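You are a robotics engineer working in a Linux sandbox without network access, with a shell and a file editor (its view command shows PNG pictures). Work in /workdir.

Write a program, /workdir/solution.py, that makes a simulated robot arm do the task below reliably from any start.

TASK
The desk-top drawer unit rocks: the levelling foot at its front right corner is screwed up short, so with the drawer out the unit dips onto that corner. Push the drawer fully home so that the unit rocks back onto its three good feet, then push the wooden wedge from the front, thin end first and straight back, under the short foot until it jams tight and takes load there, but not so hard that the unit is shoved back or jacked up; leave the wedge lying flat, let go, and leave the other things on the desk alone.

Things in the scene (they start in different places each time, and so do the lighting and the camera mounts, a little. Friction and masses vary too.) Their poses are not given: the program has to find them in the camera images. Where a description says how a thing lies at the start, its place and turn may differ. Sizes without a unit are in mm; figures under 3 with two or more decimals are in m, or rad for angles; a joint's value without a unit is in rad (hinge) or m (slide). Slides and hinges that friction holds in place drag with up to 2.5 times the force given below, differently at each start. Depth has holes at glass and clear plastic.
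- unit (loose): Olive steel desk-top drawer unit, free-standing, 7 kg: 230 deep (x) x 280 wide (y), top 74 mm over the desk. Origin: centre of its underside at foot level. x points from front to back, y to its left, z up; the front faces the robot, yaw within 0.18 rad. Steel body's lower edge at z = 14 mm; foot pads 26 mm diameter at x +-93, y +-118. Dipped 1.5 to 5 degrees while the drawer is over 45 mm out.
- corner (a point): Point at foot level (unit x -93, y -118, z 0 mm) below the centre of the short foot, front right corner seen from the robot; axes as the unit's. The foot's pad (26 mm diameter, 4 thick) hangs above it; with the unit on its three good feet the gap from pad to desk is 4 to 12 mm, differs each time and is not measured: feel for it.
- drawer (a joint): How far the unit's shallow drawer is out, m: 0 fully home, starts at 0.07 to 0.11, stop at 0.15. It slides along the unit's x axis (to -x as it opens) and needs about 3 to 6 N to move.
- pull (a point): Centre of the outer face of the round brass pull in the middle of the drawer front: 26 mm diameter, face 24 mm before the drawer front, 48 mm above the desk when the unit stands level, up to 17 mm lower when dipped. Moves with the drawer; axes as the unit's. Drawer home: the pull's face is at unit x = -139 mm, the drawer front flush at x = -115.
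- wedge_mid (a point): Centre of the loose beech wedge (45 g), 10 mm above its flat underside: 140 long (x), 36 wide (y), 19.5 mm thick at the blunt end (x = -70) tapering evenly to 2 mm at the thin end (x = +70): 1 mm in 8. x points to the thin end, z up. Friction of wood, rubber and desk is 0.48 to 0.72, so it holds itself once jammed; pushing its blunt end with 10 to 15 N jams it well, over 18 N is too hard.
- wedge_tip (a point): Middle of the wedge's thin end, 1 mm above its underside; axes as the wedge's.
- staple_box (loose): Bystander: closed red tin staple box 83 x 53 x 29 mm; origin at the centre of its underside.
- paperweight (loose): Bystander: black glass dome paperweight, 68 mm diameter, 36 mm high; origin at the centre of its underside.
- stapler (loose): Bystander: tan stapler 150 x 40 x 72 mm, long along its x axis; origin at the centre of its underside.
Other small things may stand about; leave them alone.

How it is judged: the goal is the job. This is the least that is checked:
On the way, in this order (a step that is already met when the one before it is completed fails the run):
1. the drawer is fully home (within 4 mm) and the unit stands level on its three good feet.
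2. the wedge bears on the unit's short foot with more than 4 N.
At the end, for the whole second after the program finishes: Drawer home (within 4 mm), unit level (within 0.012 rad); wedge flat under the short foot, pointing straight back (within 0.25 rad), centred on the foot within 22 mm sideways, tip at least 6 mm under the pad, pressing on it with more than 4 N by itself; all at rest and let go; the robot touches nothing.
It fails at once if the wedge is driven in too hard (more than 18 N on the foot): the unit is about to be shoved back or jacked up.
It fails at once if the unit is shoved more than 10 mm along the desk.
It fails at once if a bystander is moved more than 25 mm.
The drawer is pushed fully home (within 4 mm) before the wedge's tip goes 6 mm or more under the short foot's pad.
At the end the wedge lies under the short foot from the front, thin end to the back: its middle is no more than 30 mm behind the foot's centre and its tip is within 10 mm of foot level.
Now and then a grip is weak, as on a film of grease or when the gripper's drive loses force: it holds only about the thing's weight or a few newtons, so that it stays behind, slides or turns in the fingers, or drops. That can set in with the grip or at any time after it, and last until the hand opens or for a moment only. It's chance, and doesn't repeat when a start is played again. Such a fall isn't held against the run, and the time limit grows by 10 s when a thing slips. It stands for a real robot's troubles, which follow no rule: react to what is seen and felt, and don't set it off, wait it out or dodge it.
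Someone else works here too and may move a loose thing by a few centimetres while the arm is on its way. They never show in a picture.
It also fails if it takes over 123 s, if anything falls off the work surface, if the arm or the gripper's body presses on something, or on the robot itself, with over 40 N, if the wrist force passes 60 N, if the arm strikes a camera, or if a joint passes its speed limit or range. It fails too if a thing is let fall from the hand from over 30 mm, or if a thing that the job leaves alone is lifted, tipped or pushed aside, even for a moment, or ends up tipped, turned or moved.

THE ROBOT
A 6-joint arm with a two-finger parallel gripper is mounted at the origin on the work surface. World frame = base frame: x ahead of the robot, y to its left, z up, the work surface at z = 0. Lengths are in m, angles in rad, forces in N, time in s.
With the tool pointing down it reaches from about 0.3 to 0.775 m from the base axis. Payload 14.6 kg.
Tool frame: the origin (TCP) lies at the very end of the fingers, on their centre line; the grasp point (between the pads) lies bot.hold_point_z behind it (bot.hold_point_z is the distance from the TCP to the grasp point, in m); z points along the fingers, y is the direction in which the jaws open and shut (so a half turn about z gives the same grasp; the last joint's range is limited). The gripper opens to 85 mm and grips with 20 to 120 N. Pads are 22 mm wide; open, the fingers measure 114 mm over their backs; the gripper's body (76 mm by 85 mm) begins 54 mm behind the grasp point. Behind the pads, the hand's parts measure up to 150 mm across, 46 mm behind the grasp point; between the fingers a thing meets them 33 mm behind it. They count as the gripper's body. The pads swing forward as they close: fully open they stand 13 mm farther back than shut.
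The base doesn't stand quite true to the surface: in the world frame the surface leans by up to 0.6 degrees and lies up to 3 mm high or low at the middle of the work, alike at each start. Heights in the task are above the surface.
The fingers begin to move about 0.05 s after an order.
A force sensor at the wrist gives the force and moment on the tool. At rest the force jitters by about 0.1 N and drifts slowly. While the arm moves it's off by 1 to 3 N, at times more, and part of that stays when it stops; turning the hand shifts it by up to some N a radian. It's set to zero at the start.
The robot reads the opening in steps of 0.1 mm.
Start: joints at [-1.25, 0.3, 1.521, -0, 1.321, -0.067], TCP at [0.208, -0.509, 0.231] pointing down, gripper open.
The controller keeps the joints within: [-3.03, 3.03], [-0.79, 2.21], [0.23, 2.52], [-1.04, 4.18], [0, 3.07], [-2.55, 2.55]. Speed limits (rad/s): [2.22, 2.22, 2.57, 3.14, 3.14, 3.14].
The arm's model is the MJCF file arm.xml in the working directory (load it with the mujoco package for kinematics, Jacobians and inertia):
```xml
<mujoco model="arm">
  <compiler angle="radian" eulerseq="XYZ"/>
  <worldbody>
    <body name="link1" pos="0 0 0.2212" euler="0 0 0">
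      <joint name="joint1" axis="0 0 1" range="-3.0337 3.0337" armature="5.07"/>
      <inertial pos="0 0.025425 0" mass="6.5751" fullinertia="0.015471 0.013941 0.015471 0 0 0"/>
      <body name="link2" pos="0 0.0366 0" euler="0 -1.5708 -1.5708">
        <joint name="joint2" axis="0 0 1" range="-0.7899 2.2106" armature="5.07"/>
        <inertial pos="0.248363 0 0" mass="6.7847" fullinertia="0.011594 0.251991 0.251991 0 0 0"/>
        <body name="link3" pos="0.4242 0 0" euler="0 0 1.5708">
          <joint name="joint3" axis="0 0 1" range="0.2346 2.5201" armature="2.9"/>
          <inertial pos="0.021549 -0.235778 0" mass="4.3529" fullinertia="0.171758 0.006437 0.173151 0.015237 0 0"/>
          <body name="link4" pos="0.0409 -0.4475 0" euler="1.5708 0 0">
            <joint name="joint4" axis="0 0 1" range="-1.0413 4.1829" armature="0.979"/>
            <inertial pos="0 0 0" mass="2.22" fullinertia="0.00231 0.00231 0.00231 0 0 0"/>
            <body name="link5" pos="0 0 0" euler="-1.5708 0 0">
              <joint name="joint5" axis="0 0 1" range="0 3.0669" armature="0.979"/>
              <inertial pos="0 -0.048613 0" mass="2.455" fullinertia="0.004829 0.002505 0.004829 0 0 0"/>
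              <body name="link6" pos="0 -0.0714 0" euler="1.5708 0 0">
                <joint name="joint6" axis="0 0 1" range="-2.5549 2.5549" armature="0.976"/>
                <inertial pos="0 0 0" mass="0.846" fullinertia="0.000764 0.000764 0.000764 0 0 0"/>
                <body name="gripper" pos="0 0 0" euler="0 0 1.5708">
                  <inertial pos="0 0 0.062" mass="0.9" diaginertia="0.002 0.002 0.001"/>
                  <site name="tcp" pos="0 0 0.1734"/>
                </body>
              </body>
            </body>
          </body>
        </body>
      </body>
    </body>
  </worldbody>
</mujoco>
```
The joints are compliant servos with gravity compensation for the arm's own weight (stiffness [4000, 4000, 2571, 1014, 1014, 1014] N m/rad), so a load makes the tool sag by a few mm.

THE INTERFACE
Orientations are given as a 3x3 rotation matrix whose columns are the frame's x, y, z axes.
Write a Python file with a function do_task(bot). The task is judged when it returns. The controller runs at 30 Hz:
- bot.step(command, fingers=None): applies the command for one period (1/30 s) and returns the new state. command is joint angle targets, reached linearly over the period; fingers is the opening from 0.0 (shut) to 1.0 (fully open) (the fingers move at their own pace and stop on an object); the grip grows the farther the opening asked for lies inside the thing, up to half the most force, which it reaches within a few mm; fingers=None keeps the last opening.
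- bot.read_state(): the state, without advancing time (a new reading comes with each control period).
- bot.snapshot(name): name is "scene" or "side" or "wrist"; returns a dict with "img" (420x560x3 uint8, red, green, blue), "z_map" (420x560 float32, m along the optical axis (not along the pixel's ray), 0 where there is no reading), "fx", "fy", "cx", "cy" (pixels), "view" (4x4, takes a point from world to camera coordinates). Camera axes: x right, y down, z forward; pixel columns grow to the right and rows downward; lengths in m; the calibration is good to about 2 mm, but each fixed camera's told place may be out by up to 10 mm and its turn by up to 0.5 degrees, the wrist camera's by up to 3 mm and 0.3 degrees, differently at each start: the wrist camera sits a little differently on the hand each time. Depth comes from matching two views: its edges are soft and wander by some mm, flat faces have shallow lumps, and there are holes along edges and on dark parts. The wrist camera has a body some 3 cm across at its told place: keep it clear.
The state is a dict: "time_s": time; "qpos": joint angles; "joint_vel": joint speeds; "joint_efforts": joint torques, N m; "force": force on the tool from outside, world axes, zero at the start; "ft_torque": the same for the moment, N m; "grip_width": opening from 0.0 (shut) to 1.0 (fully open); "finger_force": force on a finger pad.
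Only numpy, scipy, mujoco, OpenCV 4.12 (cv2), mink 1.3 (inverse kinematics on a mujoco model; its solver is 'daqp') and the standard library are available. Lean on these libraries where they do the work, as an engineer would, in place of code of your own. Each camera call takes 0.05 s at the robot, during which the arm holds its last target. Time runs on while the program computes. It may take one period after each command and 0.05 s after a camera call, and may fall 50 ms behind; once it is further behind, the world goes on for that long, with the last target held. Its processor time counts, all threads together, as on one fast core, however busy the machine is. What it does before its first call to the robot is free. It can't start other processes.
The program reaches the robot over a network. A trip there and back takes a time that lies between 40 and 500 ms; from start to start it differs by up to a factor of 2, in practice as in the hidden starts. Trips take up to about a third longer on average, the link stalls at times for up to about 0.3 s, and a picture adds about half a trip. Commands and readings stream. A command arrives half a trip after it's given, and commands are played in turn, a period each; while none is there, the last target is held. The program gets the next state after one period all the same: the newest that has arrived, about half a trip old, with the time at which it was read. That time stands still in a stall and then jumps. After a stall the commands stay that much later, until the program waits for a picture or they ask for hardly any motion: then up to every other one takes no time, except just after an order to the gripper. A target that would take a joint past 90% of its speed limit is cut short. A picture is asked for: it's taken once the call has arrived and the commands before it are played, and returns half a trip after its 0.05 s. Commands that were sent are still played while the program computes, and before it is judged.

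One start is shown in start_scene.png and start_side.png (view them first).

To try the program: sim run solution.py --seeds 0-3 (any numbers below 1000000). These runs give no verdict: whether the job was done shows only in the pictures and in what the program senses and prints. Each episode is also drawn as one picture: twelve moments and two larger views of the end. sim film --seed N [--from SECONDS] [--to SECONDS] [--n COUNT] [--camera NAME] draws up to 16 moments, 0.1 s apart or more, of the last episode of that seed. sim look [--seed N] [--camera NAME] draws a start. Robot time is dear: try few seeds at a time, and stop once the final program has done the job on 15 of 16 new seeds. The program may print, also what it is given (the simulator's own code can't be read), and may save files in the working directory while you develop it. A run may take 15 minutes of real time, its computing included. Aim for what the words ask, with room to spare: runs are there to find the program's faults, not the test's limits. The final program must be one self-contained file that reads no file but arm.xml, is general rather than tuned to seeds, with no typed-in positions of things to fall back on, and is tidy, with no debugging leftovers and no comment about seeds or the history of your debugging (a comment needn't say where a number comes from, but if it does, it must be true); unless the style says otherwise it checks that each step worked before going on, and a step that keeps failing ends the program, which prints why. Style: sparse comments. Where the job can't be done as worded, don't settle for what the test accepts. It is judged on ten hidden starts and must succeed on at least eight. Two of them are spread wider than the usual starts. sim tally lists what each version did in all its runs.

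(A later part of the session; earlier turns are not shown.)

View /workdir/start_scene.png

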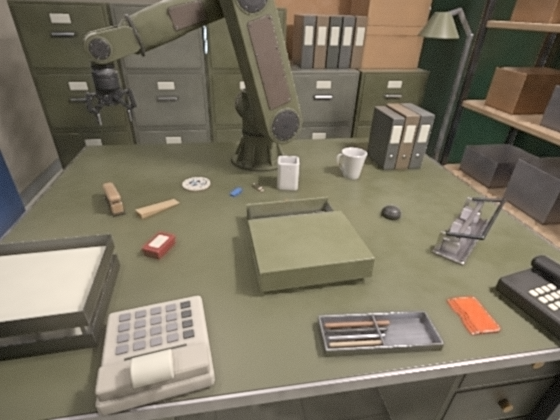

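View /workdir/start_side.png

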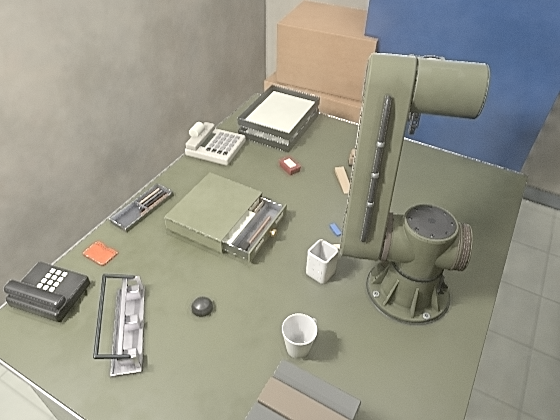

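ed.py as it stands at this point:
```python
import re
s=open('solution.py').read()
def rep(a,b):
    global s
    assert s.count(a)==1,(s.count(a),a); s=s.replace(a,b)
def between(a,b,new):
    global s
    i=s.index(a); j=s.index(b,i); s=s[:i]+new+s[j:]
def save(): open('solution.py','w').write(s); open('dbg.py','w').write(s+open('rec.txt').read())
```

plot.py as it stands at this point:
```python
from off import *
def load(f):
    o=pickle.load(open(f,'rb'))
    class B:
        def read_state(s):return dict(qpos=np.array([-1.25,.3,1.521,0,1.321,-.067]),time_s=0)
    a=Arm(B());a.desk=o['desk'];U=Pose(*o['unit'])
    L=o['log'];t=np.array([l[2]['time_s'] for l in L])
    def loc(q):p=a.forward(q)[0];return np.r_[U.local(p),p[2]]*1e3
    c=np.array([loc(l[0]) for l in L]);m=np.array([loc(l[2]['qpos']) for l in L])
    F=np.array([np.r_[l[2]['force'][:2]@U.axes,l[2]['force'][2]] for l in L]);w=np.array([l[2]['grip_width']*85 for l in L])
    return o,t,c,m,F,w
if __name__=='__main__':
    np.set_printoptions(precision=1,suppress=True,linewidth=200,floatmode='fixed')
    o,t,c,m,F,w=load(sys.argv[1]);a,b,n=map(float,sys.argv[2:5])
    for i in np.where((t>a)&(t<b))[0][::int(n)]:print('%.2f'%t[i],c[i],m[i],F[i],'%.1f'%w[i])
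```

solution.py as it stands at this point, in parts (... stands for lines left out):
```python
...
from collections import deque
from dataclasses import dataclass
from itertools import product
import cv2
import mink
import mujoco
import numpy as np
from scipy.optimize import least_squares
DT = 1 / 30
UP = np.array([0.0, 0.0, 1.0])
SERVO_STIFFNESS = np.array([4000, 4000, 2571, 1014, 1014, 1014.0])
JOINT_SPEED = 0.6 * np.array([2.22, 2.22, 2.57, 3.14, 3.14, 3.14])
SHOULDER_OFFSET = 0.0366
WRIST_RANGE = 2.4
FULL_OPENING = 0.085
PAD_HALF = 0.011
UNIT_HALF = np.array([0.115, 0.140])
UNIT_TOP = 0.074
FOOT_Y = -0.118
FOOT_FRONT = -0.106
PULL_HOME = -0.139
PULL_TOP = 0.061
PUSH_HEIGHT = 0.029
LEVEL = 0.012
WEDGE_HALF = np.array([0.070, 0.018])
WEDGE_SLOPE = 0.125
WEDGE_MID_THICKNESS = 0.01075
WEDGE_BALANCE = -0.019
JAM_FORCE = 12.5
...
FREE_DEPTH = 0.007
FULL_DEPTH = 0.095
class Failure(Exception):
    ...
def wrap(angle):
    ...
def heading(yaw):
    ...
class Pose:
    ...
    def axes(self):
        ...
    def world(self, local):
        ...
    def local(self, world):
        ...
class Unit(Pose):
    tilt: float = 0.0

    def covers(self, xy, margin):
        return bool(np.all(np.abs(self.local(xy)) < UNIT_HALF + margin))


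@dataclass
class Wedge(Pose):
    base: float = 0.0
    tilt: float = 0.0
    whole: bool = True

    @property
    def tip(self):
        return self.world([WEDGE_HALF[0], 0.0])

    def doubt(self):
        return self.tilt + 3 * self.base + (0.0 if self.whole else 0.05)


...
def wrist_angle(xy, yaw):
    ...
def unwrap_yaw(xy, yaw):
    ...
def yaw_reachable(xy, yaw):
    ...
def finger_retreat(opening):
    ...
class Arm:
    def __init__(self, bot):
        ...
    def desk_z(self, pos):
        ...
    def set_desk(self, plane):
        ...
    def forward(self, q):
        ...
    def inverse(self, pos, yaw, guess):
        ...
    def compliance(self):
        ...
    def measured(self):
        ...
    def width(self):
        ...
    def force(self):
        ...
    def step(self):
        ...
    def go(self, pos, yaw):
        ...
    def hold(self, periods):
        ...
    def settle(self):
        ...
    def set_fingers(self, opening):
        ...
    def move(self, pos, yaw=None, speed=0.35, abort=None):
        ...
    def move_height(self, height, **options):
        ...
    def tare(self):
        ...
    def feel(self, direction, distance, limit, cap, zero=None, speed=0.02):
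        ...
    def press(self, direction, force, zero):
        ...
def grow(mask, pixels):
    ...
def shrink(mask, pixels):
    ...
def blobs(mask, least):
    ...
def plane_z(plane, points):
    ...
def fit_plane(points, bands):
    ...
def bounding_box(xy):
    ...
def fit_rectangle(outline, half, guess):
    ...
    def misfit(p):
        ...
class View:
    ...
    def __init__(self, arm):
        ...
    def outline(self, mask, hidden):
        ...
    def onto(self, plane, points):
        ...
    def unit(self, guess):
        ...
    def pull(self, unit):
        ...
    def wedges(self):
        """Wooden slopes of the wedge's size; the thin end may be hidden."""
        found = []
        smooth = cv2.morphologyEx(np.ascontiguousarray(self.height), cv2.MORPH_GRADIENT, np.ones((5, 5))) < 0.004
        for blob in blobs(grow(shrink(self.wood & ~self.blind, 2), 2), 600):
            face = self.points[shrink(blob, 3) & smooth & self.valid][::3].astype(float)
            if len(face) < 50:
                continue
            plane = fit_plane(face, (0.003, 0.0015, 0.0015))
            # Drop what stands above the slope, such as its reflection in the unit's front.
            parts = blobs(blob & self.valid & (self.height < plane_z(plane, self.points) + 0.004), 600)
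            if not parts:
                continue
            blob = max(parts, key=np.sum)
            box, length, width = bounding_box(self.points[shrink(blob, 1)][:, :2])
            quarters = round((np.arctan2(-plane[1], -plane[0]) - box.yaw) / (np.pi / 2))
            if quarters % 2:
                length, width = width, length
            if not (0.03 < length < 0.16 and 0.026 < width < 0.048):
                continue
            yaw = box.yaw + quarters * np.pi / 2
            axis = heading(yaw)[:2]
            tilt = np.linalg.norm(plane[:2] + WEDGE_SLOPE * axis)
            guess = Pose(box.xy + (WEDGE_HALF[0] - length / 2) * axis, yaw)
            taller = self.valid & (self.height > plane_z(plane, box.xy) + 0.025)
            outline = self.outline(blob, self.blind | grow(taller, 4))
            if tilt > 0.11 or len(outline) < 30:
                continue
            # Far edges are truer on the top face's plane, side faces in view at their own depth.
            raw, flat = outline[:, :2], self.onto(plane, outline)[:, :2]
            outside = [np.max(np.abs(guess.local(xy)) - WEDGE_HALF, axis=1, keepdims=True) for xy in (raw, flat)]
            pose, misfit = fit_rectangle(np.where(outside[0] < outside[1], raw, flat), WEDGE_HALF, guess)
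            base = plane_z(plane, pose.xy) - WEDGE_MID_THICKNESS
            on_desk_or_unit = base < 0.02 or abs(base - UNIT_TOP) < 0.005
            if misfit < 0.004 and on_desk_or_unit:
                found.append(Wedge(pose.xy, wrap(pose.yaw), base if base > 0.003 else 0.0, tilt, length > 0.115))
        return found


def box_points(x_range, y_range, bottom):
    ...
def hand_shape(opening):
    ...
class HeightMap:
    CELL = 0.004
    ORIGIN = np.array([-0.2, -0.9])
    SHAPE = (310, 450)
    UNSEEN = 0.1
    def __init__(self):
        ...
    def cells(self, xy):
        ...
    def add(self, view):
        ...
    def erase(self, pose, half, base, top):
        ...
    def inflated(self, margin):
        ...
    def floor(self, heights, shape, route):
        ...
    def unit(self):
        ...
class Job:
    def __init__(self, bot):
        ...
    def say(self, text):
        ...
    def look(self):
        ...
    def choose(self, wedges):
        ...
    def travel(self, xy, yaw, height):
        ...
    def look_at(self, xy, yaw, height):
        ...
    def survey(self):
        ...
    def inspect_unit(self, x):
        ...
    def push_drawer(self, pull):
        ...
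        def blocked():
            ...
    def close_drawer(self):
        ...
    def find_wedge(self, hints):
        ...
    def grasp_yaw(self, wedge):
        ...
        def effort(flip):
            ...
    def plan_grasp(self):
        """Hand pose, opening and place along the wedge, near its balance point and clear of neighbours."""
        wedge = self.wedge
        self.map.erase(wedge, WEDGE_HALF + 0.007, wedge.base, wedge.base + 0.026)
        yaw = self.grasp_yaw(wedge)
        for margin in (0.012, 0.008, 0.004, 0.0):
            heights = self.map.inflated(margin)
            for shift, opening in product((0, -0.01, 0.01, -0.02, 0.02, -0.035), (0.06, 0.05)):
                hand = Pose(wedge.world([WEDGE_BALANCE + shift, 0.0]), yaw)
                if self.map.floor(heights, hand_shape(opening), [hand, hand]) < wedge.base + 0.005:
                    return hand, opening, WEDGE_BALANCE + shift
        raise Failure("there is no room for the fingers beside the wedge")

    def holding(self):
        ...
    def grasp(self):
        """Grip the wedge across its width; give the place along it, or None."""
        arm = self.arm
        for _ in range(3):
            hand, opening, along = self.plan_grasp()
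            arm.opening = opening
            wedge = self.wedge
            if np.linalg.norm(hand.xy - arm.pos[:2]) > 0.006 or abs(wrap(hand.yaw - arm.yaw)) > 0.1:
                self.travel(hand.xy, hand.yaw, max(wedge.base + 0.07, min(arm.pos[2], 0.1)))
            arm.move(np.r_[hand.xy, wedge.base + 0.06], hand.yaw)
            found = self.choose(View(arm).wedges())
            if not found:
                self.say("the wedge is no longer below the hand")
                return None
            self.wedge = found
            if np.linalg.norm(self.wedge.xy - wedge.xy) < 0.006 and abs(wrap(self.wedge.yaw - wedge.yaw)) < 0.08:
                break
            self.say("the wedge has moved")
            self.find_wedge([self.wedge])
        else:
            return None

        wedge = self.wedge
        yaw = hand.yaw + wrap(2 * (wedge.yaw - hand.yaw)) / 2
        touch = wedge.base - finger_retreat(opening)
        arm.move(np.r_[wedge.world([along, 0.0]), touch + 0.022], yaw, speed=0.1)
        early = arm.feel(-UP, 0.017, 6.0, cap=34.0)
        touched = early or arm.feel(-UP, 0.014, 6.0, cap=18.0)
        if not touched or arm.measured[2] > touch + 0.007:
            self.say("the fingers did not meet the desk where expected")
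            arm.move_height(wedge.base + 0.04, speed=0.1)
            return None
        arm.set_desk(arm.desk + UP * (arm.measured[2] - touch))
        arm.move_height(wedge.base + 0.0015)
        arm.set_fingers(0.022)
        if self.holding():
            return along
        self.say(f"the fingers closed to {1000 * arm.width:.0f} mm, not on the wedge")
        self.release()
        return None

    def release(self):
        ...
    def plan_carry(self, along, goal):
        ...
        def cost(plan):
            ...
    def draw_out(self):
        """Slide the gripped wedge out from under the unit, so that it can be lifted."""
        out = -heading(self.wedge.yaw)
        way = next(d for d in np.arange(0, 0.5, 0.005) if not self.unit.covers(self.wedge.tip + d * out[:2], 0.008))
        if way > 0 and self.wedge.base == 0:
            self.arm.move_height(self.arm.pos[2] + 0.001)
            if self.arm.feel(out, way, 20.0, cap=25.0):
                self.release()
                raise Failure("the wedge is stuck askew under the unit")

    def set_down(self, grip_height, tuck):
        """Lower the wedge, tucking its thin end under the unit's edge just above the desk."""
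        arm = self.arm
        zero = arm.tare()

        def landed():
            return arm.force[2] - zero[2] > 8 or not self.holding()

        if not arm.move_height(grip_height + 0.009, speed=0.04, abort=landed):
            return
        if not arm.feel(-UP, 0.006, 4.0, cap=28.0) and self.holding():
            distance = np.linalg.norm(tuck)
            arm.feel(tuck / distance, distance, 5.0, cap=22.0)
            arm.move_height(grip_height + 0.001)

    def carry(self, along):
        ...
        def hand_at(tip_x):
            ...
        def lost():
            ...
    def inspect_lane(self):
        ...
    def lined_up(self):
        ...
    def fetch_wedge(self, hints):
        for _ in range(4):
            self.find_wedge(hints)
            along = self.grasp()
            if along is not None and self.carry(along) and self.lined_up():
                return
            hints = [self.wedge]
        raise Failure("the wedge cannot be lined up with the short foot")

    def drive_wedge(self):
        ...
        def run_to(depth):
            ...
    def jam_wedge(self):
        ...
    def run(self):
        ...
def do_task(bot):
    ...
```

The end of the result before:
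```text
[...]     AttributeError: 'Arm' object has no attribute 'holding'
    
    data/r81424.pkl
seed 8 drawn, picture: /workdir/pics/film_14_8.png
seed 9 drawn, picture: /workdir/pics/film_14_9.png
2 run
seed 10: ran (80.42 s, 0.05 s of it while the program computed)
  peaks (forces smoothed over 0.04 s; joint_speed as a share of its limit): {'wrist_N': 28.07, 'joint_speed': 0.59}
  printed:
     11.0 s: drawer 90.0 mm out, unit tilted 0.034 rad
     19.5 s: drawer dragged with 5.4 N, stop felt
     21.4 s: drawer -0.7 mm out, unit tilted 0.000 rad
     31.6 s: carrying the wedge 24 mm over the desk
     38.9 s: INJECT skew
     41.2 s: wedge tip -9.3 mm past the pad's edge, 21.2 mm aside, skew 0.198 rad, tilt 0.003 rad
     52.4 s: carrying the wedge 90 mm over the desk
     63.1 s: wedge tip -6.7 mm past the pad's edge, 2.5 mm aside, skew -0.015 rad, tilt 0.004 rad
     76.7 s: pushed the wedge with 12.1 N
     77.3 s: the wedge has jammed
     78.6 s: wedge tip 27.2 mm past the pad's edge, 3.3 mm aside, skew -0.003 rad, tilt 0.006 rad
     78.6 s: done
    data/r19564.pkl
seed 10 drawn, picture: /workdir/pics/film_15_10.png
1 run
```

```bash
cd /workdir; cat > e6.py <<'E'
from ed import *
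between("        out = -heading(self.wedge.yaw)","    def set_down",'''        tip, out = self.wedge.tip, -heading(self.wedge.yaw)
        if self.wedge.base > 0 or not self.unit.covers(tip, 0.008):
            return
        way = next(d for d in np.arange(0, 0.5, 0.004) if not self.unit.covers(tip + d * out[:2], 0.022))
        self.arm.move_height(self.arm.pos[2] + 0.001)
        if self.arm.feel(out, way, 20.0, cap=25.0):
            self.release()
            raise Failure("the wedge is stuck askew under the unit")

''')
save()
E
python e6.py; wc -l solution.py; tail -n 12 t2.py | sed 's/a.holding()/job.holding()/' > h2.txt; head -3 h2.txt; sed -n '/^def _pre/,$p' h2.txt | cat dbg.py - > t2.py; sim run t2.py --seeds 8-9
```

```text
885 solution.py
    n='data/r%05d.pkl'%(int(abs(r.log[30][2]['force'][0])*1e7)%100000); print(n)
    pickle.dump(dict(log=r.log,shots=r.shots,grid=job.map.grid,desk=job.arm.desk,unit=None if job.unit is None else (job.unit.xy,job.unit.yaw)),open(n,'wb'))
def _pre(job,r):
seed 8: ran (92.71 s, 0.07 s of it while the program computed)
  peaks (forces smoothed over 0.04 s; joint_speed as a share of its limit): {'wrist_N': 28.18, 'joint_speed': 0.59}; upsets: ['wedge was moved 16 mm at 24.1 s']
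  printed:
     11.0 s: drawer 106.0 mm out, unit tilted 0.047 rad
     20.3 s: drawer dragged with 5.9 N, stop felt
     22.3 s: drawer -0.6 mm out, unit tilted 0.000 rad
     31.4 s: carrying the wedge 24 mm over the desk
     35.0 s: INJECT drop
     35.4 s: the wedge slipped from the fingers
     47.5 s: carrying the wedge 24 mm over the desk
     48.0 s: the wedge slipped from the fingers
     60.2 s: carrying the wedge 24 mm over the desk
     70.0 s: wedge tip -8.2 mm past the pad's edge, -0.9 mm aside, skew -0.004 rad, tilt 0.005 rad
     88.6 s: pushed the wedge with 12.0 N
     89.2 s: the wedge has jammed
     90.7 s: wedge tip 44.5 mm past the pad's edge, -1.1 mm aside, skew 0.001 rad, tilt 0.003 rad
     90.7 s: done
    data/r63416.pkl
seed 9: ran (86.68 s, 0.07 s of it while the program computed)
  peaks (forces smoothed over 0.04 s; joint_speed as a share of its limit): {'wrist_N': 23.29, 'joint_speed': 0.59}; upsets: ['wedge was moved 22 mm at 22.4 s']
  printed:
     10.7 s: drawer 101.6 mm out, unit tilted 0.076 rad
     18.9 s: drawer dragged with 4.3 N, stop felt
     20.8 s: drawer 0.2 mm out, unit tilted 0.000 rad
     29.5 s: carrying the wedge 24 mm over the desk
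     30.0 s: the wedge slipped from the fingers
     37.7 s: carrying the wedge 24 mm over the desk
     40.8 s: INJECT drop
     41.2 s: the wedge slipped from the fingers
     51.8 s: carrying the wedge 24 mm over the desk
     60.9 s: wedge tip -2.3 mm past the pad's edge, 1.9 mm aside, skew -0.008 rad, tilt 0.006 rad
     82.8 s: pushed the wedge with 12.5 N
     83.5 s: the wedge has jammed
     84.9 s: wedge tip 79.3 mm past the pad's edge, 3.5 mm aside, skew 0.008 rad, tilt 0.010 rad
     84.9 s: done
    data/r81424.pkl
seed 8 drawn, picture: /workdir/pics/film_17_8.png
seed 9 drawn, picture: /workdir/pics/film_17_9.png
2 run
```

```bash
cd /workdir; python plot.py data/r63416.pkl 46 49 3; echo; python plot.py data/r81424.pkl 28.4 31 2; sim film --seed 9 --from 28.5 --to 31 --n 12 --camera wrist
```

```text
46.02 [-233.7  -14.4   -4.5] [-234.1  -14.3   -4.2] [3.6 0.4 0.2] 60.0
46.12 [-233.7  -14.4   -4.5] [-234.1  -14.3   -4.2] [ 3.7  0.5 -0.2] 60.0
46.22 [-233.7  -14.4   -4.7] [-234.0  -14.3   -4.7] [ 4.0  0.5 -0.5] 60.0
46.32 [-233.7  -14.4   -5.2] [-234.0  -14.3   -4.9] [3.6 0.9 1.1] 60.0
46.41 [-233.7  -14.4   -5.3] [-234.0  -14.3   -4.9] [3.8 0.8 0.3] 60.0
46.48 [-233.7  -14.4   -5.3] [-234.0  -14.3   -5.0] [1.6 1.2 9.8] 60.0
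46.60 [-233.7  -14.4   -4.0] [-234.0  -14.3   -5.0] [-0.5  1.8 14.4] 60.0
46.72 [-233.7  -14.3    0.1] [-234.0  -14.3   -5.0] [-0.0  1.8 13.4] 60.0
46.76 [-233.7  -14.4    1.4] [-234.0  -14.3   -5.0] [-0.1  1.9 13.9] 60.0
46.90 [-233.7  -14.4    1.4] [-234.0  -14.3   -3.9] [ 6.1  0.5 -2.4] 60.0
47.01 [-233.7  -14.4    1.4] [-234.1  -14.2    0.4] [3.9 0.6 1.4] 60.0
47.10 [-233.7  -14.4    1.4] [-233.8  -14.3    1.6] [4.0 0.5 0.4] 60.0
47.11 [-233.7  -14.4    1.4] [-233.8  -14.3    1.6] [3.8 0.8 0.2] 60.0
47.28 [-233.7  -14.4    1.4] [-234.0  -14.3    1.2] [4.8 0.9 2.4] 35.7
47.40 [-233.7  -14.4    1.4] [-233.9  -14.3    1.5] [0.8 1.4 9.3] 34.0
47.51 [-233.7  -14.4    1.9] [-233.9  -14.3    1.4] [2.3 0.6 3.6] 34.0
47.61 [-233.7  -14.3    7.2] [-234.0  -14.3    1.2] [ 3.7  0.7 -0.5] 35.6
47.67 [-233.7  -14.3   15.5] [-234.0  -14.3    1.2] [4.3 0.8 0.3] 35.7
47.79 [-233.7  -14.3   22.2] [-234.0  -14.3    1.2] [ 3.8  0.7 -1.4] 35.7
47.91 [-233.7  -14.6   23.9] [-234.5  -14.2    6.3] [4.5 0.7 0.2] 35.7
47.99 [-233.7  -18.6   23.9] [-234.4  -14.2   13.5] [ 3.3  0.7 -0.0] 34.6
48.09 [-233.7  -20.8   23.9] [-234.0  -14.3   21.5] [3.7 0.4 1.2] 22.2
48.19 [-233.7  -20.8   23.9] [-233.6  -14.4   24.6] [4.2 1.5 1.7] 22.0
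48.32 [-233.7  -20.8   26.5] [-233.9  -18.7   23.8] [ 3.9  2.0 -0.1] 22.0
48.42 [-233.7  -20.8   36.9] [-233.9  -21.2   23.7] [3.8 1.1 0.1] 24.4
48.52 [-233.7  -20.8   48.4] [-234.0  -20.9   23.6] [3.8 1.2 0.2] 39.0
48.57 [-233.7  -20.8   53.9] [-234.1  -20.8   23.8] [ 3.3  1.2 -0.8] 46.3
48.72 [-232.4  -22.9   59.8] [-234.6  -20.6   36.9] [ 3.6  0.8 -0.3] 50.0
48.79 [-229.0  -28.2   75.1] [-234.2  -20.7   46.5] [4.5 1.1 1.5] 50.0
48.91 [-224.4  -35.7   96.3] [-233.5  -20.8   55.0] [ 3.1  0.8 -0.3] 50.0
48.98 [-219.2  -43.9  119.8] [-233.4  -21.5   56.5] [ 4.0  0.7 -0.4] 50.0

28.42 [-27.0 305.0  -4.8] [-27.5 304.9  -4.0] [-0.4 -0.5 -0.0] 60.0
28.48 [-27.0 305.0  -4.8] [-27.5 304.9  -3.9] [-0.5 -0.5  0.1] 60.0
28.56 [-27.0 305.0  -4.9] [-27.3 304.9  -4.5] [-0.4 -0.3 -0.2] 60.0
28.62 [-27.0 305.0  -5.9] [-27.2 304.9  -5.0] [-5.8 -0.8  8.4] 60.0
28.68 [-27.0 305.0  -4.4] [-27.2 304.9  -4.9] [-3.2 -1.0  6.0] 60.0
28.76 [-27.0 305.0  -1.4] [-27.3 304.9  -4.9] [-2.8 -0.8  5.2] 60.0
28.82 [-27.0 305.0   1.1] [-27.2 305.0  -5.1] [-7.8 -3.0 19.7] 60.0
28.85 [-27.0 305.0   1.5] [-27.1 304.9  -5.2] [-12.4  -3.4  26.2] 60.0
28.96 [-27.0 305.0   1.5] [-27.4 304.9  -3.5] [-0.3 -0.3 -1.1] 60.0
29.02 [-27.0 305.0   1.5] [-27.5 304.9  -0.6] [-0.7 -0.4 -0.4] 60.0
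29.07 [-27.0 305.0   1.5] [-27.3 304.9   1.2] [ 0.1 -0.4  1.4] 60.0
29.12 [-27.0 305.0   1.5] [-27.1 305.0   1.7] [-0.0 -0.6  0.0] 60.0
29.23 [-27.0 305.0   1.5] [-27.2 305.0   1.2] [-0.2 -0.5 -0.5] 49.4
29.29 [-27.0 305.0   1.5] [-27.4 304.9   0.9] [-0.6 -0.5 -0.5] 39.4
29.34 [-27.0 305.0   1.5] [-27.2 305.0   1.3] [1.3 0.3 1.6] 34.0
29.38 [-27.0 305.0   1.5] [-27.1 305.0   1.3] [ 0.1 -0.3 -0.3] 34.0
29.49 [-27.0 305.0   1.5] [-27.2 305.0   1.2] [-0.5 -0.4  3.0] 34.0
29.55 [-27.0 305.0   3.2] [-27.2 305.0   1.3] [-0.8 -0.5  2.8] 34.0
29.62 [-27.0 305.0   7.4] [-27.2 304.9   1.1] [-0.0 -0.7 -0.5] 35.6
29.68 [-27.0 305.0  12.8] [-27.3 304.9   1.0] [-0.4 -0.2  0.1] 35.8
29.72 [-27.0 305.0  18.2] [-27.3 304.9   0.9] [-0.1 -0.5 -0.2] 35.8
29.82 [-27.0 305.0  22.4] [-27.8 304.8   3.0] [-0.9 -0.6 -1.6] 35.8
29.88 [-27.0 305.0  24.0] [-27.9 304.8   7.7] [-0.5 -0.4 -1.1] 35.8
29.92 [-29.2 303.7  24.0] [-27.8 304.8  10.7] [-0.7 -0.1  0.0] 35.8
30.02 [-35.2 299.9  24.0] [-27.4 304.9  20.1] [-0.1  0.1 -0.1] 23.4
30.08 [-35.2 299.9  24.0] [-27.1 305.0  23.5] [ 0.2 -0.3  1.1] 22.0
30.16 [-35.2 299.9  24.0] [-27.2 304.9  24.6] [0.5 0.2 0.2] 22.0
30.23 [-35.2 299.9  24.7] [-31.1 302.6  24.1] [2.0 0.2 0.8] 22.0
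30.29 [-35.2 299.9  29.5] [-36.5 299.3  23.4] [-5.7 -2.6 -1.7] 22.0
30.35 [-35.2 299.9  37.0] [-36.3 299.4  23.2] [-0.0 -0.4 -0.2] 26.7
30.41 [-35.2 299.9  45.0] [-35.9 299.6  23.4] [-0.3 -0.6  0.1] 35.3
30.47 [-35.2 299.9  51.4] [-35.9 299.7  23.9] [ 0.7 -0.1 -1.9] 43.9
30.52 [-35.2 299.9  54.0] [-36.2 299.6  26.8] [-1.2 -0.5 -2.5] 49.6
30.62 [-36.3 300.0  56.7] [-36.2 299.6  38.5] [ 0.5 -0.6  0.0] 50.0
30.68 [-39.2 300.0  64.1] [-35.8 299.8  47.1] [ 0.2 -0.6  0.1] 50.0
30.76 [-43.6 300.2  75.2] [-35.3 299.9  53.9] [ 0.3 -0.3  0.5] 50.0
30.82 [-49.1 300.3  88.9] [-35.2 300.0  55.6] [0.9 0.0 0.2] 50.0
30.89 [-55.1 300.4 104.1] [-37.8 299.8  58.7] [ 0.2 -0.4 -0.7] 50.0
30.94 [-61.4 300.6 119.9] [-40.9 299.7  64.6] [ 0.7 -1.0 -3.6] 50.0
picture: /workdir/pics/part_0_9.png
```

```bash
cd /workdir; cat > e7.py <<'E'
from ed import *
between("            base = plane_z(plane, pose.xy)","        return found",'''            underside = plane_z(plane, pose.xy) - WEDGE_MID_THICKNESS
            base = UNIT_TOP if underside > UNIT_TOP / 2 else 0.0
            if misfit < 0.004 and abs(underside - base) < 0.012:
                found.append(Wedge(pose.xy, wrap(pose.yaw), base, tilt, length > 0.115))
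''')
rep("wedge.base + 0.026)","wedge.base + 0.032)")
rep("self.tilt + 3 * self.base +","self.tilt + self.base +")
rep("        for _ in range(4):\n            self.find_wedge","        for _ in range(5):\n            self.find_wedge")
rep("arm.set_desk(arm.desk + UP * (arm.measured[2] - touch))","arm.set_desk(arm.desk + [0.0, 0.0, arm.measured[2] - touch])")
rep("""class Wedge(Pose):
""","""class Wedge(Pose):
    \"\"\"base is the height of the surface it lies on; whole says that all of it was seen.\"\"\"
""")
save()
E
python e7.py; sed -n '500,890p' solution.py
```

```bash
cd /workdir; sim run solution.py --seeds 100-107
```

```text
    def floor(self, heights, shape, route):
        """Lowest TCP height at which the shape clears everything along the poses."""
        floor = 0.0
        for a, b in zip(route, route[1:]):
            count = int(max(np.linalg.norm(b.xy - a.xy) / 0.02, abs(b.yaw - a.yaw) / 0.2)) + 2
            xy, yaw = np.linspace(a.xy, b.xy, count), np.linspace(a.yaw, b.yaw, count)[:, None]
            turned = np.exp(1j * yaw) * (shape[:, 0] + 1j * shape[:, 1])
            swept = np.dstack([turned.real, turned.imag]) + xy[:, None]
            floor = max(floor, np.max(heights[self.cells(swept)] - shape[:, 2]))
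        return floor

    def unit(self):
        """Rough pose of the flat top that best matches the unit's, or None."""
        raised = shrink(grow(np.abs(self.grid - UNIT_TOP) < 0.02, 1), 1)
        best, least = None, 0.12
        for blob in blobs(grow(shrink(raised, 12), 12), 2000):
            box, length, width = bounding_box(self.centres[blob])
            yaw = wrap(2 * (box.yaw + np.pi / 2)) / 2
            error = abs(length - 2 * UNIT_HALF[1]) + abs(width - 2 * UNIT_HALF[0])
            if error < least and abs(yaw) < 0.6:
                best, least = Unit(box.xy, yaw), error
        return best


# ---------------------------------------------------------------- the job

class Job:
    def __init__(self, bot):
        self.map = HeightMap()
        self.arm = Arm(bot)
        self.unit = None
        self.wedge = None

    def say(self, text):
        print(f"{self.arm.state['time_s']:5.1f} s: {text}")

    def look(self):
        view = View(self.arm)
        self.map.add(view)
        return view

    def choose(self, wedges):
        """The likeliest wedge that is in full view or runs on under the unit, or None."""
        usable = [wedge for wedge in wedges if wedge.whole or self.unit.covers(wedge.tip, 0.01)]
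        return min(usable, key=Wedge.doubt, default=None)

    def travel(self, xy, yaw, height):
        """Move the empty hand, over whatever stands in between."""
        arm = self.arm
        route = [Pose(arm.pos[:2], arm.yaw), Pose(xy, unwrap_yaw(xy, yaw))]
        safe = self.map.floor(self.map.inflated(0.02), hand_shape(FULL_OPENING), route) + 0.025
        if arm.pos[2] < safe:
            arm.move_height(safe)
        arm.move(np.r_[xy, max(safe, height)], yaw)
        arm.move_height(height)

    def look_at(self, xy, yaw, height):
        """Take a picture with xy nearly straight below the camera."""
        if not yaw_reachable(xy, yaw):
            yaw += np.pi
        self.travel(xy - 0.035 * heading(yaw)[:2], yaw, height)
        return self.look()

    def survey(self):
        """Sweep the wrist camera over the desk to map it and find the unit; give likely wedges."""
        arm = self.arm
        desk_points, wedges = [], []
        self.look()
        arm.move_height(max(arm.pos[2], 0.3))
        for bearing in np.linspace(-0.95, 0.8, 6):
            arm.move(0.53 * heading(bearing) + 0.36 * UP, bearing + np.pi / 2, speed=0.5)
            view = self.look()
            desk_points.append(view.desk_points)
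            wedges += view.wedges()
        arm.set_desk(fit_plane(np.vstack(desk_points), (0.004, 0.002, 0.002)))
        self.unit = self.map.unit()
        if self.unit is None:
            raise Failure("the drawer unit is not to be seen")
        return sorted(wedges, key=Wedge.doubt)[:3]

    def inspect_unit(self, x):
        """Measure the unit from above its point (x, 0); give the pull's place."""
        for height in (0.28, 0.36):
            view = self.look_at(self.unit.world([x, 0.0]), self.unit.yaw, height)
            unit = view.unit(self.unit)
            pull = None if unit is None else view.pull(unit)
            if pull is not None:
                self.unit = unit
                self.say(f"drawer {1000 * (PULL_HOME - pull[0]):.1f} mm out, unit tilted {unit.tilt:.3f} rad")
                return pull
        raise Failure("the unit and its pull cannot be measured")

    def push_drawer(self, pull):
        """Push the pull with the side of the shut fingers until the drawer meets its stop."""
        arm, unit = self.arm, self.unit
        back = heading(unit.yaw)
        start = Pose(unit.world([pull[0] - PAD_HALF - 0.014, pull[1] / 2]), unit.yaw)
        shape = hand_shape(0.0)
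        if self.map.floor(self.map.inflated(0.0), shape[shape[:, 2] > 0.05], [start, start]) > PUSH_HEIGHT + 0.003:
            raise Failure("there is no room for the hand in front of the drawer")
        arm.opening = 0.0
        self.travel(start.xy, start.yaw, 0.075)
        zero = arm.tare()
        if not arm.move_height(PUSH_HEIGHT, speed=0.05, abort=lambda: arm.force[2] - zero[2] > 10):
            self.say("something is in the way in front of the pull")
            return
        zero = arm.tare()
        drags = []

        def blocked():
            drags.append((zero - arm.force) @ back)
            return drags[-1] > 24

        nearly_home = np.r_[unit.world([PULL_HOME - PAD_HALF - 0.007, 0.0]), PUSH_HEIGHT]
        if arm.move(nearly_home, speed=0.035, abort=blocked):
            drag = np.median(drags[-20:] or 0.0)
            stopped = arm.feel(back, 0.018, min(drag + 6, 22), cap=np.clip(drag + 10, 14, 22), zero=zero)
            self.say(f"drawer dragged with {drag:.1f} N, stop {'felt' if stopped else 'not felt'}")
        arm.move(arm.pos - 0.02 * back, speed=0.05)

    def close_drawer(self):
        pull = self.inspect_unit(-0.14)
        reach = -pull[0] - UNIT_HALF[0] + 0.01
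        for _ in range(3):
            self.push_drawer(pull)
            pull = self.inspect_unit(-0.07)
            if abs(pull[0] - PULL_HOME) < 0.0035 and self.unit.tilt < LEVEL:
                break
        else:
            raise Failure("the drawer does not go home with the unit level")
        # The open drawer lingers in the map where the unit now hides the desk.
        vacated = Pose(self.unit.world([-UNIT_HALF[0] - reach / 2, 0.0]), self.unit.yaw)
        self.map.erase(vacated, [reach / 2, UNIT_HALF[1] + 0.005], 0.0, UNIT_TOP + 0.02)
        knob = Pose(self.unit.world([PULL_HOME + 0.012, 0.0]), self.unit.yaw)
        self.map.erase(knob, [0.013, 0.014], PULL_TOP, UNIT_TOP)

    def find_wedge(self, hints):
        """Look closely at the hinted places, and failing that all over the desk."""
        for everywhere in (False, True):
            for hint, height in product(self.survey() if everywhere else hints, (0.17, 0.3)):
                view = self.look_at(hint.xy, self.grasp_yaw(hint), hint.base + height)
                found = self.choose(view.wedges())
                if found:
                    self.wedge = found
                    return
        raise Failure("the wedge is not to be seen lying flat")

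    def grasp_yaw(self, wedge):
        """Of the two equivalent grasps, the one that asks least of the wrist."""
        lane = self.unit.world([-0.22, FOOT_Y])

        def effort(flip):
            pick, place = wedge.yaw + flip, self.unit.yaw + flip
            start, end = unwrap_yaw(wedge.xy, pick), unwrap_yaw(lane, place)
            strain = max(abs(wrist_angle(wedge.xy, pick)[0]), abs(wrist_angle(lane, place)[0]))
            return abs(start - self.arm.yaw) + 0.5 * abs(end - start) + 100 * max(0, strain - WRIST_RANGE + 0.2)

        return wedge.yaw + min((0.0, np.pi), key=effort)

    def plan_grasp(self):
        """Hand pose, opening and place along the wedge, near its balance point and clear of neighbours."""
        wedge = self.wedge
        self.map.erase(wedge, WEDGE_HALF + 0.007, wedge.base, wedge.base + 0.032)
        yaw = self.grasp_yaw(wedge)
        for margin in (0.012, 0.008, 0.004, 0.0):
            heights = self.map.inflated(margin)
            for shift, opening in product((0, -0.01, 0.01, -0.02, 0.02, -0.035), (0.06, 0.05)):
                hand = Pose(wedge.world([WEDGE_BALANCE + shift, 0.0]), yaw)
                if self.map.floor(heights, hand_shape(opening), [hand, hand]) < wedge.base + 0.005:
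                    return hand, opening, WEDGE_BALANCE + shift
        raise Failure("there is no room for the fingers beside the wedge")

    def holding(self):
        return abs(self.arm.width - 2 * WEDGE_HALF[1]) < 0.005

    def grasp(self):
        """Grip the wedge across its width; give the place along it, or None."""
        arm = self.arm
        for _ in range(3):
            hand, opening, along = self.plan_grasp()
            arm.opening = opening
            wedge = self.wedge
            if np.linalg.norm(hand.xy - arm.pos[:2]) > 0.006 or abs(wrap(hand.yaw - arm.yaw)) > 0.1:
                self.travel(hand.xy, hand.yaw, max(wedge.base + 0.07, min(arm.pos[2], 0.1)))
            arm.move(np.r_[hand.xy, wedge.base + 0.06], hand.yaw)
            found = self.choose(View(arm).wedges())
            if not found:
                self.say("the wedge is no longer below the hand")
                return None
            self.wedge = found
            if np.linalg.norm(self.wedge.xy - wedge.xy) < 0.006 and abs(wrap(self.wedge.yaw - wedge.yaw)) < 0.08:
                break
            self.say("the wedge has moved")
            self.find_wedge([self.wedge])
        else:
            return None

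        wedge = self.wedge
        yaw = hand.yaw + wrap(2 * (wedge.yaw - hand.yaw)) / 2
        touch = wedge.base - finger_retreat(opening)
        arm.move(np.r_[wedge.world([along, 0.0]), touch + 0.022], yaw, speed=0.1)
        early = arm.feel(-UP, 0.017, 6.0, cap=34.0)
        touched = early or arm.feel(-UP, 0.014, 6.0, cap=18.0)
        if not touched or arm.measured[2] > touch + 0.007:
            self.say("the fingers did not meet the desk where expected")
            arm.move_height(wedge.base + 0.04, speed=0.1)
            return None
        arm.set_desk(arm.desk + [0.0, 0.0, arm.measured[2] - touch])
        arm.move_height(wedge.base + 0.0015)
        arm.set_fingers(0.022)
        if self.holding():
            return along
        self.say(f"the fingers closed to {1000 * arm.width:.0f} mm, not on the wedge")
        self.release()
        return None

    def release(self):
        self.arm.set_fingers(0.05)
        self.arm.move_height(self.arm.pos[2] + 0.03, speed=0.1)

    def plan_carry(self, along, goal):
        """The lowest, then shortest, way to the goal by one turning point."""
        arm = self.arm
        load = box_points((-WEDGE_HALF[0] - along, WEDGE_HALF[0] - along), (-WEDGE_HALF[1], WEDGE_HALF[1]), -0.002)
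        load[:, 0] *= np.sign(np.cos(arm.yaw - self.wedge.yaw))
        shape = np.vstack([hand_shape(2 * WEDGE_HALF[1]), load])
        heights = self.map.inflated(0.012)
        start = Pose(arm.pos[:2], arm.yaw)
        vias = [self.unit.world(p) for p in product((-0.2, -0.24, -0.28, -0.32), np.linspace(-0.3, 0.3, 7))]
        routes = [[start, goal]]
        for xy, share in product(vias, (0.0, 0.5, 1.0)):
            via = Pose(xy, start.yaw + share * (goal.yaw - start.yaw))
            if np.linalg.norm(xy) > 0.33 and abs(unwrap_yaw(xy, via.yaw) - via.yaw) < 1 and yaw_reachable(xy, via.yaw):
                routes.append([start, via, goal])
        plans = [(max(self.map.floor(heights, shape, route) + 0.014, 0.024), route) for route in routes]

        def cost(plan):
            height, route = plan
            return 20 * height + sum(0.05 + np.linalg.norm(b.xy - a.xy) for a, b in zip(route, route[1:]))

        return min(plans, key=cost)

    def draw_out(self):
        """Slide the gripped wedge out from under the unit, so that it can be lifted."""
        tip, out = self.wedge.tip, -heading(self.wedge.yaw)
        if self.wedge.base > 0 or not self.unit.covers(tip, 0.008):
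            return
        way = next(d for d in np.arange(0, 0.5, 0.004) if not self.unit.covers(tip + d * out[:2], 0.022))
        self.arm.move_height(self.arm.pos[2] + 0.001)
        if self.arm.feel(out, way, 20.0, cap=25.0):
            self.release()
            raise Failure("the wedge is stuck askew under the unit")

    def set_down(self, grip_height, tuck):
        """Lower the wedge, tucking its thin end under the unit's edge just above the desk."""
        arm = self.arm
        zero = arm.tare()

        def landed():
            return arm.force[2] - zero[2] > 8 or not self.holding()

        if not arm.move_height(grip_height + 0.009, speed=0.04, abort=landed):
            return
        if not arm.feel(-UP, 0.006, 4.0, cap=28.0) and self.holding():
            distance = np.linalg.norm(tuck)
            arm.feel(tuck / distance, distance, 5.0, cap=22.0)
            arm.move_height(grip_height + 0.001)

    def carry(self, along):
        """Lay the gripped wedge in front of the short foot, thin end at its edge."""
        arm, unit = self.arm, self.unit
        grip_height = arm.pos[2] - self.wedge.base
        flip = arm.yaw - self.wedge.yaw
        back = heading(unit.yaw)
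        self.draw_out()

        def hand_at(tip_x):
            return unit.world([tip_x - WEDGE_HALF[0] + along, FOOT_Y])

        def lost():
            return not self.holding()

        clear_x, lowering_x = -UNIT_HALF[0] - 0.028, -UNIT_HALF[0] - 0.014
        goal = Pose(hand_at(clear_x), unwrap_yaw(hand_at(clear_x), unit.yaw + flip))
        height, route = self.plan_carry(along, goal)
        self.say(f"carrying the wedge {1000 * height:.0f} mm over the desk")
        held = arm.move_height(height, speed=0.06, abort=lost)
        for pose in route[1:] + [Pose(hand_at(lowering_x), goal.yaw)]:
            held = held and arm.move(np.r_[pose.xy, height], pose.yaw, speed=0.2, abort=lost)
        if held:
            self.set_down(grip_height, back * (FOOT_FRONT - 0.006 - lowering_x))
        else:
            self.say("the wedge slipped from the fingers")
        hand = Pose(arm.measured[:2], arm.yaw - flip)
        self.wedge = Wedge(hand.world([-along, 0.0]), hand.yaw)
        self.release()
        return held

    def inspect_lane(self):
        """Measure wedge and unit in one picture; give the tip in the unit's frame and the skew, or None."""
        x, flip = (-0.155, 0.0) if np.cos(self.arm.yaw - self.unit.yaw) > 0 else (-0.18, np.pi)
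        view = self.look_at(self.unit.world([x, FOOT_Y]), self.unit.yaw + flip, 0.18)
        found = self.choose(view.wedges())
        unit = view.unit(self.unit)
        if unit is None or not found:
            return None
        self.unit, self.wedge = unit, found
        tip = unit.local(self.wedge.tip) - [FOOT_FRONT, FOOT_Y]
        skew = wrap(self.wedge.yaw - unit.yaw)
        self.say(f"wedge tip {1000 * tip[0]:.1f} mm past the pad's edge, {1000 * tip[1]:.1f} mm aside, "
                 f"skew {skew:.3f} rad, tilt {self.wedge.tilt:.3f} rad")
        return tip, skew

    def lined_up(self):
        seen = self.inspect_lane()
        if seen is None:
            return False
        tip, skew = seen
        return tip[0] > -0.04 and abs(tip[1]) < 0.008 and abs(skew) < 0.08 and self.wedge.tilt < 0.05

    def fetch_wedge(self, hints):
        for _ in range(5):
            self.find_wedge(hints)
            along = self.grasp()
            if along is not None and self.carry(along) and self.lined_up():
                return
            hints = [self.wedge]
        raise Failure("the wedge cannot be lined up with the short foot")

    def drive_wedge(self):
        """Push the blunt end with two slightly parted fingers; True once it has jammed."""
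        arm, unit = self.arm, self.unit
        back = heading(unit.yaw)
        blunt = unit.local(self.wedge.world([-WEDGE_HALF[0], 0.0]))
        start = blunt - [PAD_HALF + 0.008, 0.0]
        arm.opening = 0.008
        hand = Pose(unit.world(start), arm.yaw)
        self.map.erase(self.wedge, WEDGE_HALF + 0.007, 0.0, 0.026)
        floor = self.map.floor(self.map.inflated(0.004), hand_shape(arm.opening), [hand, hand])
        self.travel(hand.xy, hand.yaw, 0.023)
        if arm.feel(-UP, 0.023 - np.clip(floor + 0.003, 0.006, 0.014), 5.0, cap=34.0):
            self.say("something is in the way behind the wedge")
            return False

        def run_to(depth):
            return FOOT_FRONT + depth - 2 * WEDGE_HALF[0] - PAD_HALF - unit.local(arm.pos)[0]

        zero = arm.tare()
        free_run = max(run_to(FREE_DEPTH), 0.0)
        arm.move(arm.pos + free_run * back, speed=0.015, abort=lambda: (zero - arm.force) @ back > 4.0)
        push = 0.0
        if arm.feel(back, run_to(FULL_DEPTH), 3.5, cap=18.0, zero=zero):
            push = arm.press(back, JAM_FORCE, zero)
            self.say(f"pushed the wedge with {push:.1f} N")
        arm.move(arm.pos - 0.012 * back, speed=0.02)
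        return push > 10.0

    def jam_wedge(self):
        for _ in range(3):
            jammed = self.drive_wedge()
            self.say("the wedge has jammed" if jammed else "no jam was felt")
            seen = self.inspect_lane()
            if seen is None:
                raise Failure("the wedge is not to be seen at the short foot")
            tip, skew = seen
            if abs(tip[1]) > 0.018 or abs(skew) > 0.2:
                self.fetch_wedge([self.wedge])
            elif jammed and tip[0] > 0.008:
                return
        raise Failure("the wedge does not jam under the short foot")

    def run(self):
        hints = self.survey()
        self.close_drawer()
        self.fetch_wedge(hints)
        self.jam_wedge()
        if self.unit.tilt > LEVEL:
            raise Failure("the unit does not stand level on the wedge")
        self.say("done")


def do_task(bot):
    job = Job(bot)
    try:
        job.run()
    except Failure as reason:
        job.say(f"giving up: {reason}")
```

```text
seed 100: ran (86.03 s)
  peaks (forces smoothed over 0.04 s; joint_speed as a share of its limit): {'wrist_N': 24.82, 'joint_speed': 0.59}
  printed:
     11.4 s: drawer 110.3 mm out, unit tilted 0.059 rad
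     20.5 s: drawer dragged with 3.2 N, stop felt
     22.4 s: drawer -1.8 mm out, unit tilted 0.001 rad
     31.7 s: carrying the wedge 52 mm over the desk
     32.3 s: the wedge slipped from the fingers
     41.0 s: carrying the wedge 52 mm over the desk
     41.6 s: the wedge slipped from the fingers
     50.3 s: carrying the wedge 52 mm over the desk
     61.7 s: wedge tip -7.3 mm past the pad's edge, 0.6 mm aside, skew -0.002 rad, tilt 0.001 rad
     82.3 s: pushed the wedge with 12.4 N
     82.9 s: the wedge has jammed
     84.2 s: wedge tip 56.6 mm past the pad's edge, 0.8 mm aside, skew 0.001 rad, tilt 0.003 rad
     84.2 s: done
seed 101: ran (66.08 s)
  peaks (forces smoothed over 0.04 s; joint_speed as a share of its limit): {'wrist_N': 24.65, 'joint_speed': 0.54}
  printed:
     11.0 s: drawer 84.4 mm out, unit tilted 0.076 rad
     19.3 s: drawer dragged with 4.1 N, stop felt
     21.3 s: drawer 0.4 mm out, unit tilted 0.001 rad
     30.3 s: carrying the wedge 24 mm over the desk
     40.1 s: wedge tip -4.6 mm past the pad's edge, -0.2 mm aside, skew -0.006 rad, tilt 0.004 rad
     62.5 s: pushed the wedge with 12.3 N
     63.1 s: the wedge has jammed
     64.3 s: wedge tip 77.5 mm past the pad's edge, 0.0 mm aside, skew -0.004 rad, tilt 0.007 rad
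     64.3 s: done
seed 102: ran (64.55 s)
  peaks (forces smoothed over 0.04 s; joint_speed as a share of its limit): {'wrist_N': 27.48, 'joint_speed': 0.57}; upsets: ['wedge was moved 26 mm at 23.1 s']
  printed:
     11.1 s: drawer 99.0 mm out, unit tilted 0.051 rad
     19.4 s: drawer dragged with 5.0 N, stop felt
     21.5 s: drawer -0.3 mm out, unit tilted 0.000 rad
     30.2 s: carrying the wedge 46 mm over the desk
     41.8 s: wedge tip -4.4 mm past the pad's edge, -1.2 mm aside, skew -0.005 rad, tilt 0.005 rad
     60.6 s: pushed the wedge with 12.1 N
     61.3 s: the wedge has jammed
     62.7 s: wedge tip 49.8 mm past the pad's edge, -0.4 mm aside, skew -0.001 rad, tilt 0.007 rad
     62.7 s: done
seed 103: ran (64.36 s)
  peaks (forces smoothed over 0.04 s; joint_speed as a share of its limit): {'wrist_N': 26.55, 'joint_speed': 0.48}; upsets: ['wedge was moved 18 mm at 14.6 s']
  printed:
     11.7 s: drawer 103.3 mm out, unit tilted 0.032 rad
     21.4 s: drawer dragged with 3.8 N, stop felt
     23.4 s: drawer -0.7 mm out, unit tilted 0.000 rad
     35.7 s: carrying the wedge 24 mm over the desk
     45.4 s: wedge tip -6.1 mm past the pad's edge, -0.4 mm aside, skew -0.007 rad, tilt 0.005 rad
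     60.5 s: pushed the wedge with 12.0 N
     61.1 s: the wedge has jammed
     62.4 s: wedge tip 25.5 mm past the pad's edge, -0.8 mm aside, skew -0.006 rad, tilt 0.001 rad
     62.4 s: done
seed 104: ran (65.19 s)
  peaks (forces smoothed over 0.04 s; joint_speed as a share of its limit): {'wrist_N': 22.57, 'joint_speed': 0.55}
  printed:
     11.1 s: drawer 88.4 mm out, unit tilted 0.066 rad
     19.6 s: drawer dragged with 3.2 N, stop felt
     21.6 s: drawer 0.2 mm out, unit tilted 0.001 rad
     31.9 s: carrying the wedge 24 mm over the desk
     41.2 s: wedge tip -4.6 mm past the pad's edge, 0.4 mm aside, skew -0.000 rad, tilt 0.001 rad
     61.5 s: pushed the wedge with 12.1 N
     62.1 s: the wedge has jammed
     63.3 s: wedge tip 66.6 mm past the pad's edge, 0.4 mm aside, skew -0.002 rad, tilt 0.002 rad
     63.3 s: done
seed 105: ran (56.13 s)
  peaks (forces smoothed over 0.04 s; joint_speed as a share of its limit): {'wrist_N': 32.1, 'joint_speed': 0.55}; upsets: ['wedge was moved 29 mm at 22.6 s']
  printed:
     10.8 s: drawer 86.7 mm out, unit tilted 0.037 rad
     19.0 s: drawer dragged with 4.9 N, stop felt
     21.0 s: drawer -0.1 mm out, unit tilted 0.000 rad
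     29.3 s: carrying the wedge 33 mm over the desk
     36.5 s: wedge tip -31.0 mm past the pad's edge, -1.0 mm aside, skew 0.001 rad, tilt 0.004 rad
     52.5 s: pushed the wedge with 11.9 N
     53.1 s: the wedge has jammed
     54.4 s: wedge tip 32.4 mm past the pad's edge, -0.9 mm aside, skew 0.003 rad, tilt 0.003 rad
     54.4 s: done
seed 106: ran (13.61 s)
  peaks (forces smoothed over 0.04 s; joint_speed as a share of its limit): {'wrist_N': 17.11, 'joint_speed': 0.44}
  printed:
     11.8 s: giving up: the unit and its pull cannot be measured
seed 107: ran (54.99 s)
  peaks (forces smoothed over 0.04 s; joint_speed as a share of its limit): {'wrist_N': 27.03, 'joint_speed': 0.58}
  printed:
     10.8 s: drawer 89.3 mm out, unit tilted 0.030 rad
     18.4 s: drawer dragged with 5.1 N, stop felt
     20.4 s: drawer -0.8 mm out, unit tilted 0.000 rad
     29.9 s: carrying the wedge 30 mm over the desk
     39.6 s: wedge tip -5.9 mm past the pad's edge, 0.9 mm aside, skew -0.001 rad, tilt 0.004 rad
     51.3 s: pushed the wedge with 11.9 N
     52.0 s: the wedge has jammed
     53.2 s: wedge tip 22.4 mm past the pad's edge, 0.5 mm aside, skew 0.000 rad, tilt 0.004 rad
     53.2 s: done
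seed 100 drawn, picture: /workdir/pics/film_25_100.png
seed 101 drawn, picture: /workdir/pics/film_25_101.png
seed 102 drawn, picture: /workdir/pics/film_25_102.png
seed 103 drawn, picture: /workdir/pics/film_25_103.png
seed 104 drawn, picture: /workdir/pics/film_25_104.png
seed 105 drawn, picture: /workdir/pics/film_25_105.png
seed 106 drawn, picture: /workdir/pics/film_25_106.png
seed 107 drawn, picture: /workdir/pics/film_25_107.png
8 run
```

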